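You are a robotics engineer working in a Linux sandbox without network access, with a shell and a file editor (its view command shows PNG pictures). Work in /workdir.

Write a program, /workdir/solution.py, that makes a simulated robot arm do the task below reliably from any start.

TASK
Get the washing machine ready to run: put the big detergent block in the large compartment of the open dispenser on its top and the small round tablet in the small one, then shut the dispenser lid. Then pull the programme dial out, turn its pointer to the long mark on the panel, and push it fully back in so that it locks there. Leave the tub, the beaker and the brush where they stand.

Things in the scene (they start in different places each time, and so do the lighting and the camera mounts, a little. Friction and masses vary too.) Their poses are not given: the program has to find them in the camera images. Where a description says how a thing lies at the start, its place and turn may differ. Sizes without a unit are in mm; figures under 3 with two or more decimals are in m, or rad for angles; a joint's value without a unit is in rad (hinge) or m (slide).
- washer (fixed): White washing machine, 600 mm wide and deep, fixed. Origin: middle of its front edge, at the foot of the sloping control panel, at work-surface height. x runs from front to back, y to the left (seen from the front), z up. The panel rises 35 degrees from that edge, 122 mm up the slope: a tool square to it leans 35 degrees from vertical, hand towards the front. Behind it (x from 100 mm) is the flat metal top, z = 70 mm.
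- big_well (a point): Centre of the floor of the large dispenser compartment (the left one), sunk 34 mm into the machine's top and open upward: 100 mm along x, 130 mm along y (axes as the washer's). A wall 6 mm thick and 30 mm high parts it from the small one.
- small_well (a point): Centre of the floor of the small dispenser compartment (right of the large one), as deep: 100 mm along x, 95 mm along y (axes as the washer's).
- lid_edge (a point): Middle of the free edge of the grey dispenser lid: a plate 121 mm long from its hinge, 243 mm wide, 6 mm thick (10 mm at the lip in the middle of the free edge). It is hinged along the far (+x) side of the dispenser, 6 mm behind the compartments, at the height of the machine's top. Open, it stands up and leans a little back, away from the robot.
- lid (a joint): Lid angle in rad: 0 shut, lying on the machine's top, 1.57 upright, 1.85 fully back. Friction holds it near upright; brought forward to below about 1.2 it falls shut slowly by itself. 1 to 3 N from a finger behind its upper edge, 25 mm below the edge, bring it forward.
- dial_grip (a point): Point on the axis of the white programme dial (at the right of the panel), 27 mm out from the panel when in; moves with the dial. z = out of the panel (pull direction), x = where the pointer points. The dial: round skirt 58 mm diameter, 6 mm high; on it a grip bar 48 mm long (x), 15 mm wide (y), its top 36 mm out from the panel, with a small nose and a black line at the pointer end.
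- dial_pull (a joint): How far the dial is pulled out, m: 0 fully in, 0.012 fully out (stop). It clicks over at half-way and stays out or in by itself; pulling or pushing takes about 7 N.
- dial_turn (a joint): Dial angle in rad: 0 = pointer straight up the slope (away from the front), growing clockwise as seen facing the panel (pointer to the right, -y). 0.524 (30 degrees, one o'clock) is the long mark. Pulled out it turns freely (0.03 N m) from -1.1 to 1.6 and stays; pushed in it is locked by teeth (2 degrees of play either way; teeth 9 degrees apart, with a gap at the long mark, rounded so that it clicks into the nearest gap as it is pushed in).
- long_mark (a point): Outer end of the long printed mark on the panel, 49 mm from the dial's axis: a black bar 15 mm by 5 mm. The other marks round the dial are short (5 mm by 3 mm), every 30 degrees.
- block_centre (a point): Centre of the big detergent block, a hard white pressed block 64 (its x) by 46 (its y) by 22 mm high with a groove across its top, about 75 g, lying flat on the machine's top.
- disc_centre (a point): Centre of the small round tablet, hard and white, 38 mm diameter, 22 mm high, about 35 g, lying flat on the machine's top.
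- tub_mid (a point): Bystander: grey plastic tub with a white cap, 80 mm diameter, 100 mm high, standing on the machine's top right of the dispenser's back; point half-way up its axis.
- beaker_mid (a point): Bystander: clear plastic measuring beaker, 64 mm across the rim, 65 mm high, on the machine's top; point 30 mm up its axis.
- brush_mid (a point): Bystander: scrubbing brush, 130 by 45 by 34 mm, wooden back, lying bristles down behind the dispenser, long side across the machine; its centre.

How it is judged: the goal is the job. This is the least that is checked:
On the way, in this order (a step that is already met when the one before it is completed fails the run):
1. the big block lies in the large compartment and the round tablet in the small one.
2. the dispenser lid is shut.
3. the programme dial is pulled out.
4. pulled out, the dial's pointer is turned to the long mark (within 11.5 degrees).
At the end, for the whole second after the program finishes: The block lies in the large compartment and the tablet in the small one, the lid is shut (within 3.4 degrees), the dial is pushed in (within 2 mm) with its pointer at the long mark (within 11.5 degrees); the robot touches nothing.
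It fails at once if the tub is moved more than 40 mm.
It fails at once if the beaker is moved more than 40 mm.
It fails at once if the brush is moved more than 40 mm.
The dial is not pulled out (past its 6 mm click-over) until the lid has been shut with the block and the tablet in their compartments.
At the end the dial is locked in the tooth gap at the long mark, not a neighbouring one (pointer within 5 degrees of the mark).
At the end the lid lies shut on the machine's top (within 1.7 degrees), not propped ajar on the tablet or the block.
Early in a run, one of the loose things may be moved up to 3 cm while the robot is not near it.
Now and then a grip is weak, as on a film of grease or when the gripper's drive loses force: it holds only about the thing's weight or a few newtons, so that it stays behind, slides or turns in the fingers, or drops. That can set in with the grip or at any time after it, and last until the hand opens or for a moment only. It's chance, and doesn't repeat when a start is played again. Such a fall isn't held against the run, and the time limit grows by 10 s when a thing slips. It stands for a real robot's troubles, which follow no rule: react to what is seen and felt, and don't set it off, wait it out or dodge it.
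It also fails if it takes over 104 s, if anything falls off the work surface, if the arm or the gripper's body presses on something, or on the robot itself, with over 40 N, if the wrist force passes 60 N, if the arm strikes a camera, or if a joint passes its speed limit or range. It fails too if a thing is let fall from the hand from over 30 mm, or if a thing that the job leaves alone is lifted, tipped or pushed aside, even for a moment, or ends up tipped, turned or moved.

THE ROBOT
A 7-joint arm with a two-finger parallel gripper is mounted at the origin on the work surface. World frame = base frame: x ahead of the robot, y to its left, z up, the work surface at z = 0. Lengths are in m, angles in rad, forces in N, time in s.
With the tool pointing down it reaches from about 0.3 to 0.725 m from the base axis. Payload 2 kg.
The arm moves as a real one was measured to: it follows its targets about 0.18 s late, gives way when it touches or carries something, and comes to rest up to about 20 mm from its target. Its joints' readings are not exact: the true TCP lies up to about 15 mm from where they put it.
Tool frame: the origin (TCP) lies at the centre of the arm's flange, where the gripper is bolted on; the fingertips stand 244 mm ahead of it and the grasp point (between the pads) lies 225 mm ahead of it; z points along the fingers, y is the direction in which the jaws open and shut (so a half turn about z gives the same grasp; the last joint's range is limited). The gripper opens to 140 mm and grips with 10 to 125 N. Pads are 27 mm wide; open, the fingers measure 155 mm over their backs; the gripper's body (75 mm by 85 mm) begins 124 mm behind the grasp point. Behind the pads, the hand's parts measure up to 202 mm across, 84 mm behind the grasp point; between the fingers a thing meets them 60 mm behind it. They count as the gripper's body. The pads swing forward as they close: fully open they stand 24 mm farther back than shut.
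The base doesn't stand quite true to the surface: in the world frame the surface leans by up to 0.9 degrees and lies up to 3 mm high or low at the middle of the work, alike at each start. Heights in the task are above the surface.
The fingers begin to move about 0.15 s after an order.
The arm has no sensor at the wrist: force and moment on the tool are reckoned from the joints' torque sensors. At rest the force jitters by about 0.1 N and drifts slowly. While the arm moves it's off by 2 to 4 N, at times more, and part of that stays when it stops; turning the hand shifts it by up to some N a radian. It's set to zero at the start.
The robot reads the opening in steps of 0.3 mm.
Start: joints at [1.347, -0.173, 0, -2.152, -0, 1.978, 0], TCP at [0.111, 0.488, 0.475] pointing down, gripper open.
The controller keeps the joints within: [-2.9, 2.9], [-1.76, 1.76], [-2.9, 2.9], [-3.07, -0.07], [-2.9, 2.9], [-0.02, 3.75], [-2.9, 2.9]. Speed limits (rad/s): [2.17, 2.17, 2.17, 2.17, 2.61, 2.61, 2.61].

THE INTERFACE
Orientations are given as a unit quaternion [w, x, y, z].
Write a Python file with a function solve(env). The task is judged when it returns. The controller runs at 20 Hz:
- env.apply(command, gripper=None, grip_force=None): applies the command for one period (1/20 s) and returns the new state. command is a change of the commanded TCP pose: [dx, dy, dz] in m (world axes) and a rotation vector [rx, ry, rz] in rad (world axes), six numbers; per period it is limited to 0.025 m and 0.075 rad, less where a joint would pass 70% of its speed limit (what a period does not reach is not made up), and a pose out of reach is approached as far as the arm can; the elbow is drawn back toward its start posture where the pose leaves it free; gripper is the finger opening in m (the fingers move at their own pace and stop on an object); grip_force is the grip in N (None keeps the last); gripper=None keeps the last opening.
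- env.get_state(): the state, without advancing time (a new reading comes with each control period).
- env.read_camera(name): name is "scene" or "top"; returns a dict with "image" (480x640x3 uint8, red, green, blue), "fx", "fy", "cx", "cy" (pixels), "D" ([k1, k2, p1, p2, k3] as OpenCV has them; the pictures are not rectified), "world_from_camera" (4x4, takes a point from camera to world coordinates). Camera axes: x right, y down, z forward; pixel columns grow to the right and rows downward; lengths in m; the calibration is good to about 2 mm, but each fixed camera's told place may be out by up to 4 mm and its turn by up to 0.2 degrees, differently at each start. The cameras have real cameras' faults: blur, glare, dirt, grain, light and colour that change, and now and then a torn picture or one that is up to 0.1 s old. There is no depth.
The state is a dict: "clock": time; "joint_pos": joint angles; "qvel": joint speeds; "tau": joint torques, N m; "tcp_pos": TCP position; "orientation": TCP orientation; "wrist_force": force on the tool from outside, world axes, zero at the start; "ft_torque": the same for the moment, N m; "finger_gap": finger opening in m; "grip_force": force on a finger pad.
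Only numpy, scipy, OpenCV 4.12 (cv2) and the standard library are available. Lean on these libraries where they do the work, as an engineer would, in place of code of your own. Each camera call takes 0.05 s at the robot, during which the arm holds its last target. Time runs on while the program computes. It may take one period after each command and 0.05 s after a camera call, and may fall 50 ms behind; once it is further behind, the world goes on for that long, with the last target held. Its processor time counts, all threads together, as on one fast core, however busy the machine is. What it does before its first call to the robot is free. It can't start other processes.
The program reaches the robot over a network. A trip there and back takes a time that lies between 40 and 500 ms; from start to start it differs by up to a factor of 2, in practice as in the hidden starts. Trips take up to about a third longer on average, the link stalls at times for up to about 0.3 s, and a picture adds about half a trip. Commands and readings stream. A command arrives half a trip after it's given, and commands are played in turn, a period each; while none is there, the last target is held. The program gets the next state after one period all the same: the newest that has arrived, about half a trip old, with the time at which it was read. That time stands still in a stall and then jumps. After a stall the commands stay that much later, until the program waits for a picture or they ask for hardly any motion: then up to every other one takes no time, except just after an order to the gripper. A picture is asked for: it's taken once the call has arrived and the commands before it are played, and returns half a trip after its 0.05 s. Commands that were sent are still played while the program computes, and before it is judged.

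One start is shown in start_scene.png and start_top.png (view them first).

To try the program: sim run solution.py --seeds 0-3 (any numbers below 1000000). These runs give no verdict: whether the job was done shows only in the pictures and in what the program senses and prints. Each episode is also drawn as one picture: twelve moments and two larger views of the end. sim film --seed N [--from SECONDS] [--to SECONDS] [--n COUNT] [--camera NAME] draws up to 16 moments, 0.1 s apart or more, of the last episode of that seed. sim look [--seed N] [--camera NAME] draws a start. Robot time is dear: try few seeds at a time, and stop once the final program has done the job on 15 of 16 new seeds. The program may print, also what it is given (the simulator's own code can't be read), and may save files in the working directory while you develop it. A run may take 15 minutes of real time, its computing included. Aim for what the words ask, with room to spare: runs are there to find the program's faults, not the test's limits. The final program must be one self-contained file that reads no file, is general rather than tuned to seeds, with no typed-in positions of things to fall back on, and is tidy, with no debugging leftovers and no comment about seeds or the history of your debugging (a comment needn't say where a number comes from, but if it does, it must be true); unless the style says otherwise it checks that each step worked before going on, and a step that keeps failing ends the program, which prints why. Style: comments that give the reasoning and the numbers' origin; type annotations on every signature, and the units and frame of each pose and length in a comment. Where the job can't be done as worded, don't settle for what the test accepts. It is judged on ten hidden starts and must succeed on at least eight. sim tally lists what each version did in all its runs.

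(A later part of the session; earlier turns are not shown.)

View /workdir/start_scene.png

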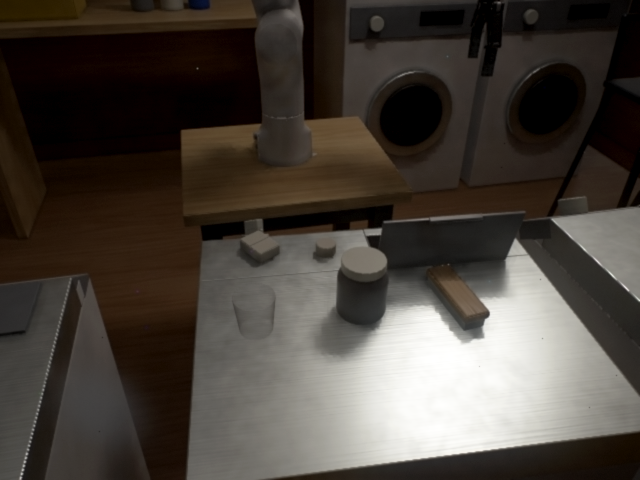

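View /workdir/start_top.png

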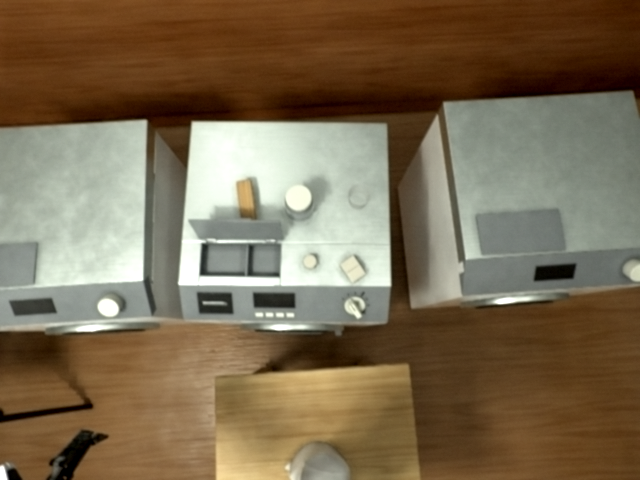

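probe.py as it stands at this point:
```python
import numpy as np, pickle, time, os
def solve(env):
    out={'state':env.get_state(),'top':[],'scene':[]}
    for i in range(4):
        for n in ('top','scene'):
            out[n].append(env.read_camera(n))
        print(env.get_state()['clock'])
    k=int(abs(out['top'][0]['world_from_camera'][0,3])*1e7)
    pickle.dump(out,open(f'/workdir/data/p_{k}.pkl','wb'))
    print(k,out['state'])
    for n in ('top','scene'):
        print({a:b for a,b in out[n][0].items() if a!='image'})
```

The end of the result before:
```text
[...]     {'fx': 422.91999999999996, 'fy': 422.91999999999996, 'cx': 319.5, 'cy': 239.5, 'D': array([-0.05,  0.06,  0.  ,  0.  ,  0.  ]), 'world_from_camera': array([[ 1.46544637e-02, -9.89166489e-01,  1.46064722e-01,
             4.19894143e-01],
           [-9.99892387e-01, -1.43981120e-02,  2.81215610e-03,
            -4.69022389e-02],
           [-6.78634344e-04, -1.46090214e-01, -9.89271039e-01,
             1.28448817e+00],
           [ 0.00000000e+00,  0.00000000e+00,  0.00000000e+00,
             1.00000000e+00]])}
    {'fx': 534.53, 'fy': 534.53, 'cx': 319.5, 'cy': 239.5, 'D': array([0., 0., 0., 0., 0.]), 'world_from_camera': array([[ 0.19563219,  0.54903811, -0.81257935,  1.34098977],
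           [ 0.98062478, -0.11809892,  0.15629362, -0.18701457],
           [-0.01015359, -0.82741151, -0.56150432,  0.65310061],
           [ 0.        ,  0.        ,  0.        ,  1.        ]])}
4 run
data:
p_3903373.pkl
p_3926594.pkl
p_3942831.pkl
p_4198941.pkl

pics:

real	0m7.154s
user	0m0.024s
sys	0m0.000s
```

```bash
cd /workdir; sed -i 's/range(4)/range(3)/; /print({a/d; /^    for n in/d; s/print(k,out.*/print(k)/; /print(env.get/d' probe.py; cat probe.py; sim run probe.py --seeds 4-15 | grep -v peaks | paste - - - ; cat > v1.py <<'E'
import pickle,glob,cv2,numpy as np,os
fs=sorted(glob.glob('data/p_*.pkl'),key=os.path.getmtime)
print(fs)
T=[];S=[]
for f in fs:
    d=pickle.load(open(f,'rb'))
    T.append(cv2.resize(d['top'][0]['image'][80:380,130:470,::-1],None,fx=1.5,fy=1.5,interpolation=cv2.INTER_CUBIC));S.append(cv2.resize(d['scene'][0]['image'][:,:,::-1],None,fx=.8,fy=.8))
g=lambda L:np.vstack([np.hstack(L[i:i+4]) for i in range(0,16,4)])
cv2.imwrite('t.png',g(T));cv2.imwrite('s.png',g(S))
E
python3 v1.py; ls pics
```

View /workdir/t.png

View /workdir/s.png

```text
import numpy as np, pickle, time, os
def solve(env):
    out={'state':env.get_state(),'top':[],'scene':[]}
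    for i in range(3):
        for n in ('top','scene'):
            out[n].append(env.read_camera(n))
    k=int(abs(out['top'][0]['world_from_camera'][0,3])*1e7)
    pickle.dump(out,open(f'/workdir/data/p_{k}.pkl','wb'))
    print(k)
seed 4: ran (2.53 s)	  printed:	    4108736
seed 5: ran (3.18 s)	  printed:	    3974856
seed 6: ran (2.96 s)	  printed:	    3897422
seed 7: ran (3.18 s)	  printed:	    3797506
seed 8: ran (2.45 s)	  printed:	    3936732
seed 9: ran (2.83 s)	  printed:	    4069181
seed 10: ran (3.12 s)	  printed:	    3897001
seed 11: ran (3.19 s)	  printed:	    4061089
seed 12: ran (2.94 s)	  printed:	    4026796
seed 13: ran (2.77 s)	  printed:	    4176982
seed 14: ran (3.04 s)	  printed:	    4228581
seed 15: ran (2.89 s)	  printed:	    4221570
12 run		
['data/p_4198941.pkl', 'data/p_3942831.pkl', 'data/p_3903373.pkl', 'data/p_3926594.pkl', 'data/p_4108736.pkl', 'data/p_3897422.pkl', 'data/p_3974856.pkl', 'data/p_3797506.pkl', 'data/p_3936732.pkl', 'data/p_4069181.pkl', 'data/p_3897001.pkl', 'data/p_4061089.pkl', 'data/p_4026796.pkl', 'data/p_4176982.pkl', 'data/p_4228581.pkl', 'data/p_4221570.pkl']
```

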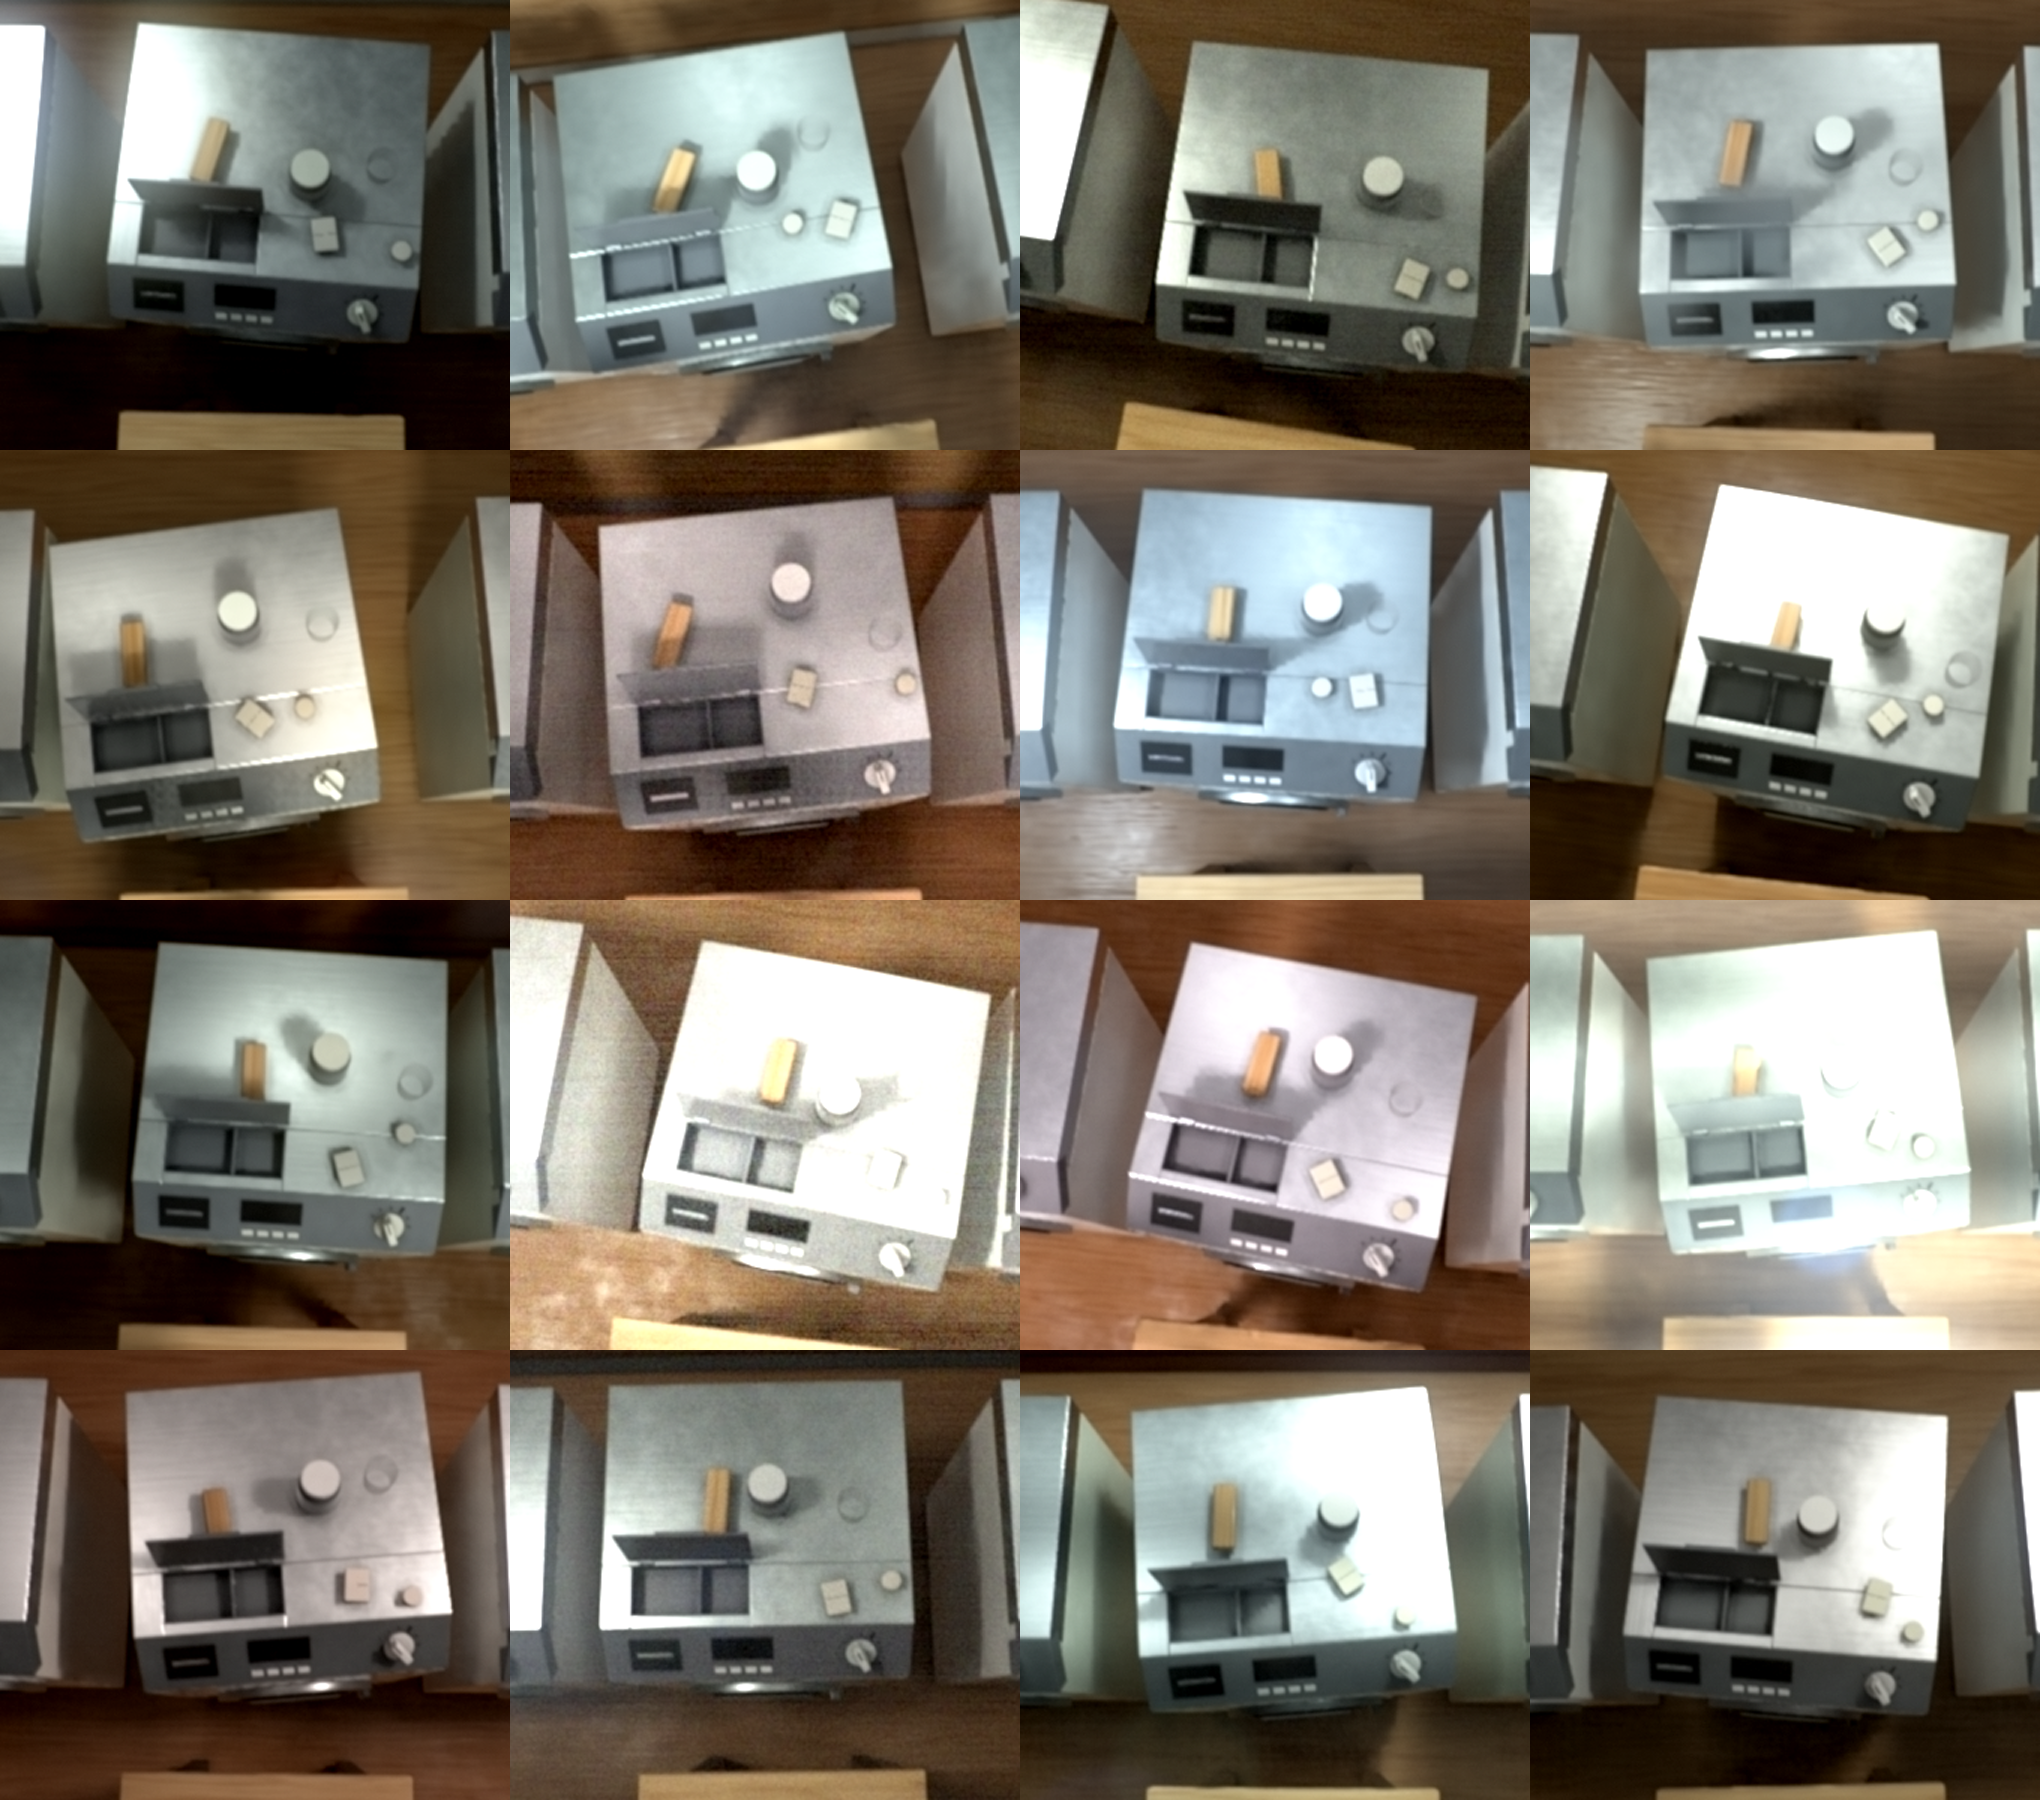

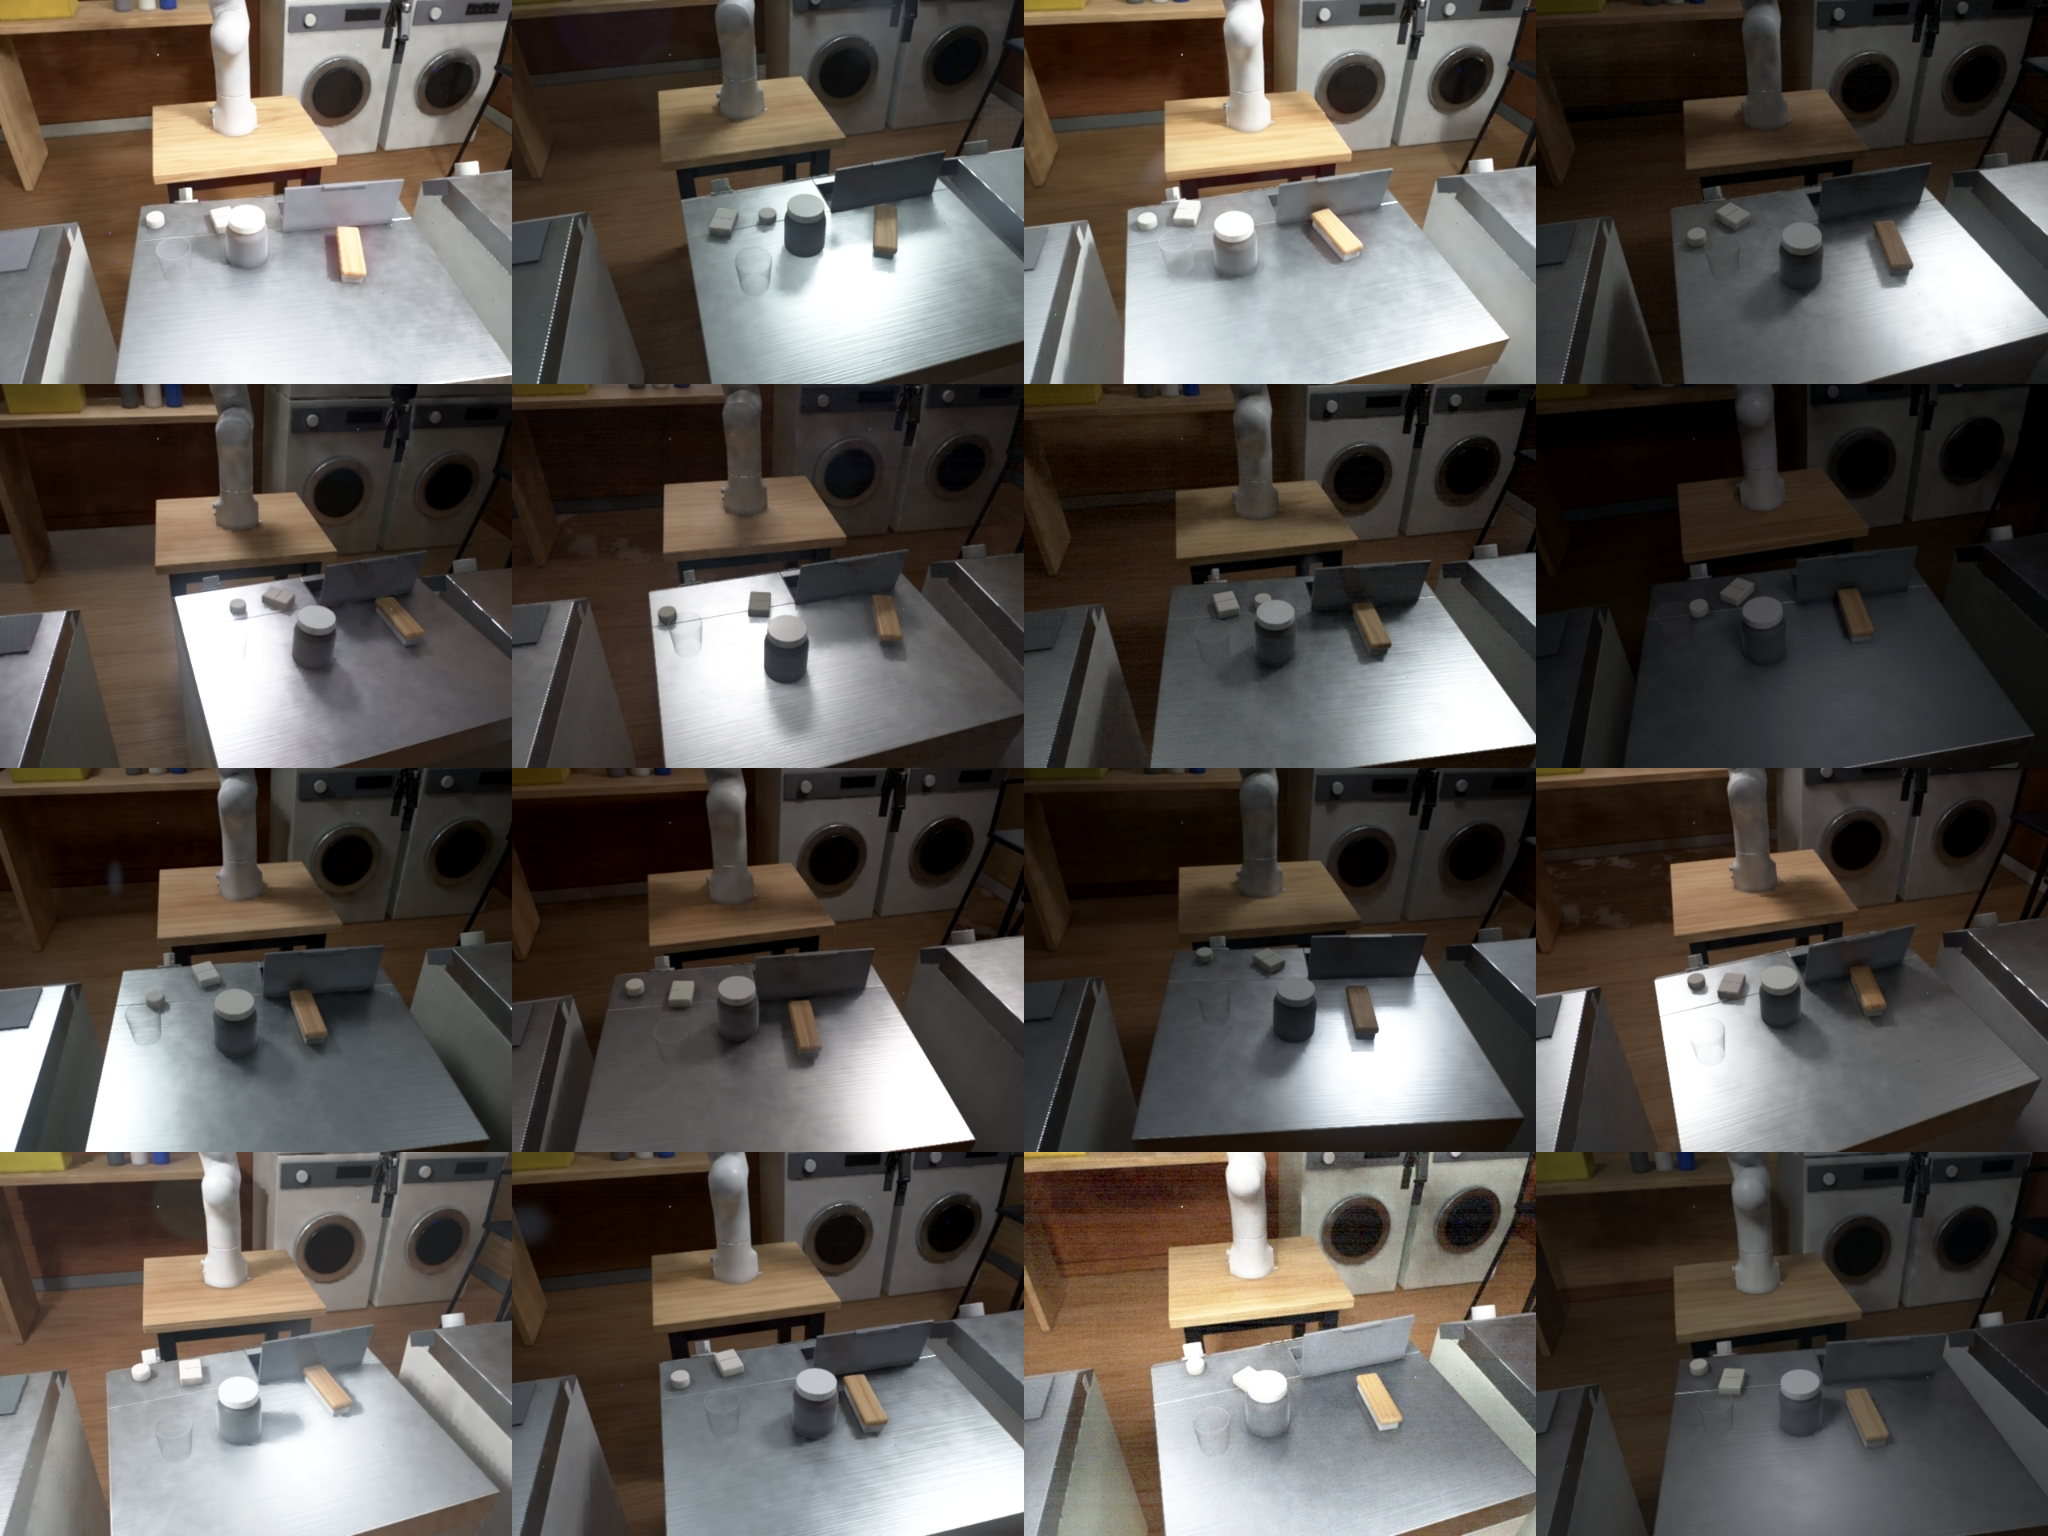

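```bash
cd /workdir; cat > dev.py <<'E'
import pickle,glob,cv2,numpy as np,os
K=[3926594,3942831,3903373,4198941,4108736,3974856,3897422,3797506,3936732,4069181,3897001,4061089,4026796,4176982,4228581,4221570]
def load(i): return pickle.load(open(f'/workdir/data/p_{K[i]}.pkl','rb'))
def proj(c,P):
    T=c['world_from_camera'];q=(P-T[:3,3])@T[:3,:3]
    x=q[...,0]/q[...,2];y=q[...,1]/q[...,2];r=x*x+y*y;D=c['D'];s=1+D[0]*r+D[1]*r*r
    return np.stack([c['fx']*x*s+c['cx'],c['fy']*y*s+c['cy']],-1)
def mean(L): return np.mean([c['image'] for c in L],0).astype(np.float32)
def grid(L,n):
    L=list(L)
    while len(L)%n: L.append(np.zeros_like(L[0]))
    return np.vstack([np.hstack(L[i:i+n]) for i in range(0,len(L),n)])
def warp(c,im,P):
    uv=proj(c,P).astype(np.float32);return cv2.remap(im,uv[...,0],uv[...,1],cv2.INTER_CUBIC)
E
cat > v2.py <<'E'
from dev import *
L=[]
for i in range(16):
    d=load(i);c=d['top'][0]
    X,Y=np.meshgrid(np.arange(0.85,0.25,-.002),np.arange(.45,-.45,-.002),indexing='ij')
    im=warp(c,mean(d['top']),np.stack([X,Y,X*0+.07],-1))[...,::-1].clip(0,255).astype(np.uint8).copy()
    for k in range(25,300,50):
        for j in range(25,450,50): cv2.circle(im,(j,k),1,(0,0,255),-1)
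    L.append(im)
    print(i,[round(c['image'].mean(),1) for c in d['top']],[round(c['image'].mean(),1) for c in d['scene']])
cv2.imwrite('t.png',grid(L,4))
E
python3 v2.py
```

View /workdir/t.png

```text
0 [np.float64(101.7), np.float64(101.7), np.float64(101.7), np.float64(101.7)] [np.float64(62.7), np.float64(60.6), np.float64(60.9), np.float64(66.0)]
1 [np.float64(120.3), np.float64(120.3), np.float64(120.3), np.float64(120.3)] [np.float64(91.5), np.float64(91.5), np.float64(91.3), np.float64(91.4)]
2 [np.float64(78.2), np.float64(75.5), np.float64(78.7), np.float64(77.2)] [np.float64(134.0), np.float64(133.9), np.float64(134.0), np.float64(133.8)]
3 [np.float64(64.0), np.float64(63.9), np.float64(63.9), np.float64(63.9)] [np.float64(141.4), np.float64(144.4), np.float64(140.7), np.float64(143.9)]
4 [np.float64(88.2), np.float64(88.0), np.float64(88.1)] [np.float64(78.7), np.float64(80.4), np.float64(80.1)]
5 [np.float64(121.0), np.float64(121.0), np.float64(121.0)] [np.float64(66.2), np.float64(65.8), np.float64(65.9)]
6 [np.float64(97.2), np.float64(97.3), np.float64(97.4)] [np.float64(75.4), np.float64(75.2), np.float64(75.3)]
7 [np.float64(85.7), np.float64(85.7), np.float64(85.7)] [np.float64(24.6), np.float64(24.7), np.float64(24.6)]
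8 [np.float64(65.7), np.float64(66.0), np.float64(65.7)] [np.float64(74.6), np.float64(74.6), np.float64(74.6)]
9 [np.float64(163.6), np.float64(163.6), np.float64(163.4)] [np.float64(64.7), np.float64(64.7), np.float64(64.7)]
10 [np.float64(114.6), np.float64(114.7), np.float64(114.6)] [np.float64(60.0), np.float64(60.0), np.float64(60.0)]
11 [np.float64(185.1), np.float64(184.4), np.float64(185.0)] [np.float64(75.1), np.float64(75.1), np.float64(75.1)]
12 [np.float64(81.4), np.float64(81.1), np.float64(81.3)] [np.float64(130.5), np.float64(130.3), np.float64(130.0)]
13 [np.float64(81.0), np.float64(81.0), np.float64(81.0)] [np.float64(88.8), np.float64(88.7), np.float64(88.8)]
14 [np.float64(90.7), np.float64(90.6), np.float64(90.9)] [np.float64(133.5), np.float64(130.1), np.float64(129.2)]
15 [np.float64(76.0), np.float64(75.9), np.float64(75.9)] [np.float64(53.1), np.float64(52.9), np.float64(53.2)]
```

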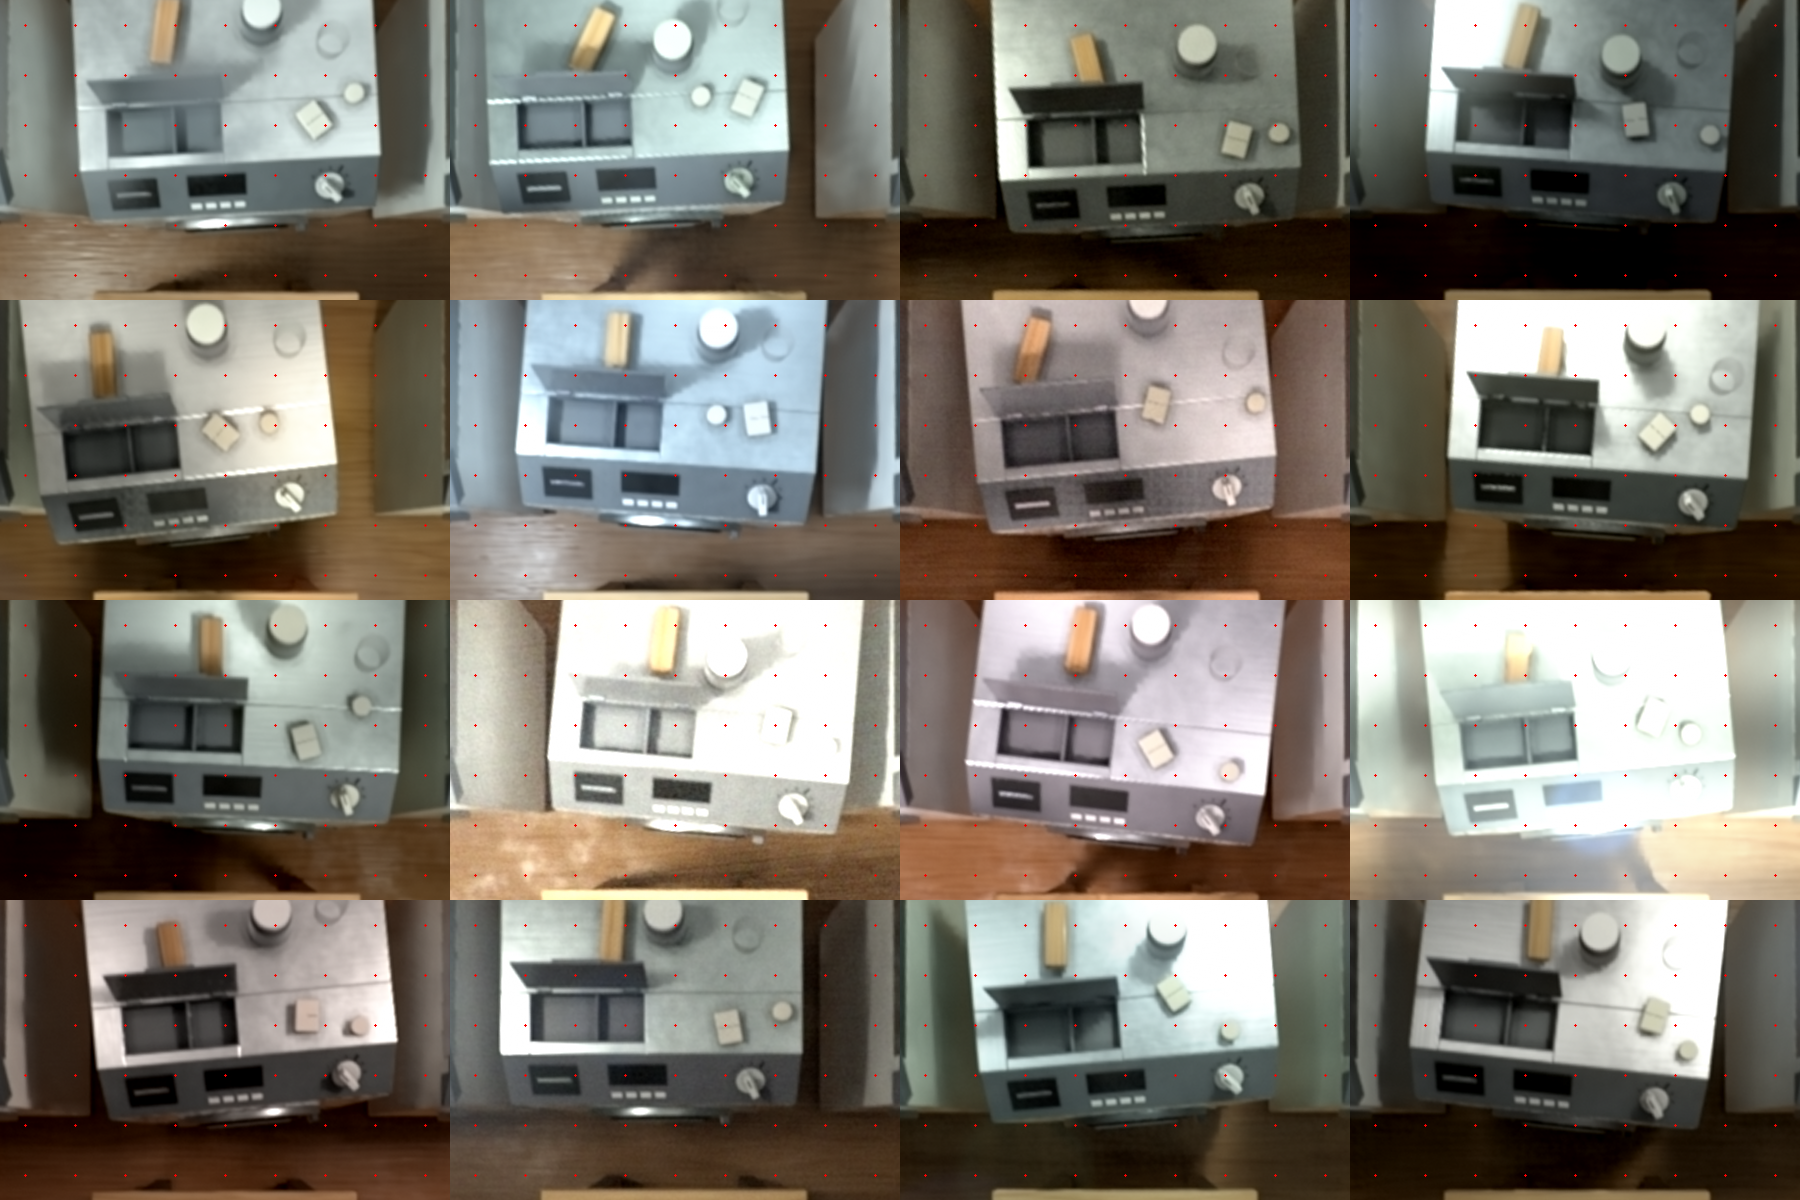

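```bash
cd /workdir; cat > v3.py <<'E'
from dev import *
from scipy.spatial.transform import Rotation as R
from scipy.optimize import least_squares
from scipy.ndimage import map_coordinates
import time
def samp(im,uv):
    s=uv.shape[:-1];u=uv.reshape(-1,2)
    return map_coordinates(im,[u[:,1],u[:,0]],order=1,mode='nearest').reshape(s)
def outline():
    C=np.array([[.1,-.3],[.6,-.3],[.6,.3],[.1,.3]]);P=[];N=[]
    for a,b in zip(C,np.roll(C,-1,0)):
        t=(b-a)/np.linalg.norm(b-a)
        for s in np.linspace(.04,.96,30): P.append([*(a+s*(b-a)),.07]);N.append([-t[1],t[0],0])
    return np.array(P),np.array(N)
P,N=outline()
res={}
for i in range(16):
    d=load(i);cs=[d['top'][0],d['scene'][0]];G=[np.log(mean(d[n]).mean(2)+10) for n in('top','scene')]
    g=cv2.GaussianBlur(G[0],(0,0),1.5);best=(-9,)
    X,Y=np.meshgrid(np.arange(.3,.55,.008),np.arange(-.2,.2,.008));O=np.stack([X.ravel(),Y.ravel(),0*X.ravel()],1)
    for a in np.radians(np.arange(-15,15,1.5)):
        r=R.from_euler('z',a)
        s=(samp(g,proj(cs[0],O[:,None]+r.apply(P+.008*N)[::3]))-samp(g,proj(cs[0],O[:,None]+r.apply(P-.008*N)[::3]))).clip(-.3,.3).mean(1)
        k=s.argmax()
        if s[k]>best[0]:best=(s[k],O[k],a)
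    p=np.r_[best[1],0,0,best[2],np.zeros(12)]
    def pr(p,k,Q):
        W=R.from_rotvec(p[3:6]).apply(Q)+p[:3];e=p[6+6*k:12+6*k];o=cs[k]['world_from_camera'][:3,3]
        return proj(cs[k],R.from_rotvec(e[3:]).apply(W-o)+o+e[:3])
    for rad in(7,4,2.5):
        M=[]
        for k in(0,1):
            u=pr(p,k,P);t=pr(p,k,P+.001*np.cross(N,[0,0,1]))-u;n=t[:,::-1]*[1,-1];n/=np.linalg.norm(n,axis=1)[:,None];n*=np.sign((n*(pr(p,k,P+.001*N)-u)).sum(1))[:,None]
            s=np.arange(-rad,rad+.01,.1);q=u[:,None]+s[None,:,None]*n[:,None];gg=cv2.GaussianBlur(np.exp(G[k]),(0,0),.7)
            v=samp(gg,q+.75*n[:,None])-samp(gg,q-.75*n[:,None]);j=v.argmax(1)
            ok=(v.max(1)>2)&(j>0)&(j<len(s)-1)&(u[:,0]>5)&(u[:,0]<635)&(u[:,1]<475)
            if k==1: ok&=~((P[:,0]<.35)&(P[:,1]>-.02))
            M.append((P[ok],(u+s[j][:,None]*n)[ok],n[ok]))
        def f(p): return np.concatenate([((pr(p,k,M[k][0])-M[k][1])*M[k][2]).sum(1)/.7 for k in(0,1)]+[[p[2]/.003],p[3:5]/.009,p[6:]/np.tile([.0025]*3+[.002]*3,2)])
        r=least_squares(f,p,loss='soft_l1',x_scale=.003);p=r.x
    print(i,round(best[0],2),np.round(p[:3]*1e3,1),np.round(np.degrees(p[3:6]),2),np.round(p[6:]*1e3,1),np.median(abs(r.fun)).round(2))
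    res[i]=(p,)
    X,Y=np.meshgrid(np.arange(.35,.05,-.0005),np.arange(.32,-.32,-.0005),indexing='ij')
    def w(Q,k=0):
        uv=pr(p,k,Q.reshape(-1,3)).reshape(*Q.shape[:2],2).astype(np.float32);return cv2.remap(mean(d[('top','scene')[k]]),uv[...,0],uv[...,1],cv2.INTER_CUBIC)
    a=w(np.stack([X,Y,0*X+.07],-1))
    S,Y=np.meshgrid(np.arange(.14,-.02,-.0005),np.arange(.32,-.32,-.0005),indexing='ij')
    b=w(np.stack([S*np.cos(.6109),Y,S*np.sin(.6109)],-1))
    res[i]=(p,a,b)
pickle.dump(res,open('data/fit.pkl','wb'))
A=np.mean([r[1] for r in res.values()],0);B=np.mean([r[2] for r in res.values()],0)
cv2.imwrite('t.png',np.vstack([A,B])[...,::-1])
cv2.imwrite('s.png',grid([cv2.resize(r[2][20:300,930:1210,::-1],None,fx=1.4,fy=1.4) for r in res.values()],4))
E
python3 v3.py
```

View /workdir/t.png

View /workdir/s.png

```text
0 0.3 [423.5 -15.9   6.7] [-0.19  0.86  2.97] [-0.6  0.2  1.1  0.3 -0.5  0.2  0.6 -0.2  1.  -0.3  2.6 -0.1] 0.15
1 0.29 [438.1  64.9   0.6] [-0.79  0.58  2.41] [-3.   0.6 -0.5  1.4 -0.1  1.3  3.  -0.6  1.  -1.4  3.5 -1.1] 0.3
2 0.3 [397.9 -52.9   8.1] [-0.4   1.16  2.69] [ 1.3 -0.3  3.1 -0.2 -1.3 -1.2 -1.3  0.3  0.  -0.2  1.2  1.1] 0.17
3 0.29 [425.3   8.6   4.2] [-0.64  1.06 -3.94] [ 0.5 -1.2  5.   0.1 -0.7 -0.5 -0.5  1.2 -0.6 -0.9  0.6 -0.2] 0.29
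4 0.3 [394.5  63.6   0.4] [-0.58  0.31  6.31] [-3.  -0.1 -2.3 -0.1  0.3 -3.3  3.   0.1  3.2 -0.1  5.8  2.2] 0.27
5 0.3 [422.9  25.2   2.8] [-0.35  0.75 -3.77] [ 0.2  0.   0.5  0.4  0.  -1.4 -0.2 -0.   1.  -0.4  1.   1.5] 0.2
6 0.3 [412.1 -12.7   1.8] [-0.55  0.31  5.24] [-1.9  0.1  1.2  0.4 -1.2 -0.7  1.9 -0.1 -0.  -0.8  3.6  0.6] 0.26
7 0.3 [413.4 -36.3   1.7] [-0.12  0.58 -4.12] [-3.1 -1.2  5.2  1.1 -2.5  1.   3.1  1.2 -1.4 -2.8  7.1 -3.9] 0.29
8 0.3 [420.9 -39.3   2.5] [-0.47  0.65 -2.45] [-1.8 -0.3  4.1 -0.3  0.3 -1.7  1.8  0.3 -0.8 -0.2  0.1  1.2] 0.16
9 0.27 [402.7 -37.6   4.8] [-0.45  0.74 -4.86] [ 0.8  0.2  4.2  0.3 -2.8 -0.1 -0.8 -0.2 -0.4 -0.6  2.3  0.2] 0.31
10 0.3 [391.6  30.7   2.1] [ 0.09  0.7  -6.28] [-1.3  0.2  1.2 -0.3 -0.3  3.5  1.3 -0.2  0.1  0.6  1.5 -3.5] 0.3
11 0.24 [390.4 -32.5  -2.5] [0.83 0.11 5.53] [ 6.8  2.4  1.2 -0.5 -6.8 -0.6 -6.7 -2.4 -8.4  1.7 -0.3  5.2] 0.49
12 0.3 [439.4 -54.9   2.6] [-0.34  0.81  5.21] [-0.1  1.3  3.4  1.   0.7  0.3  0.1 -1.3 -0.7 -0.8 -0.7  0.4] 0.15
13 0.3 [436.6  45.5   5.5] [-0.58  1.12  0.04] [ 1.2  0.5  6.   1.2 -2.9 -0.2 -1.2 -0.5 -0.5 -1.4  1.7  0.7] 0.19
14 0.3 [428.3 -15.7   6.9] [-1.16  1.06  4.91] [ 0.8  0.2  2.8 -0.6 -1.4 -0.5 -0.8 -0.2  0.1  0.2  1.6  0.7] 0.33
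15 0.3 [420.7  44.4   1.8] [-0.14  0.96 -6.4 ] [ 2.4 -0.5  5.5 -0.4 -0.6  2.8 -2.4  0.5 -1.3  0.1 -0.5 -3.7] 0.28
[ WARN:0@3.933] global loadsave.cpp:1063 imwrite_ Unsupported depth image for selected encoder is fallbacked to CV_8U.
```

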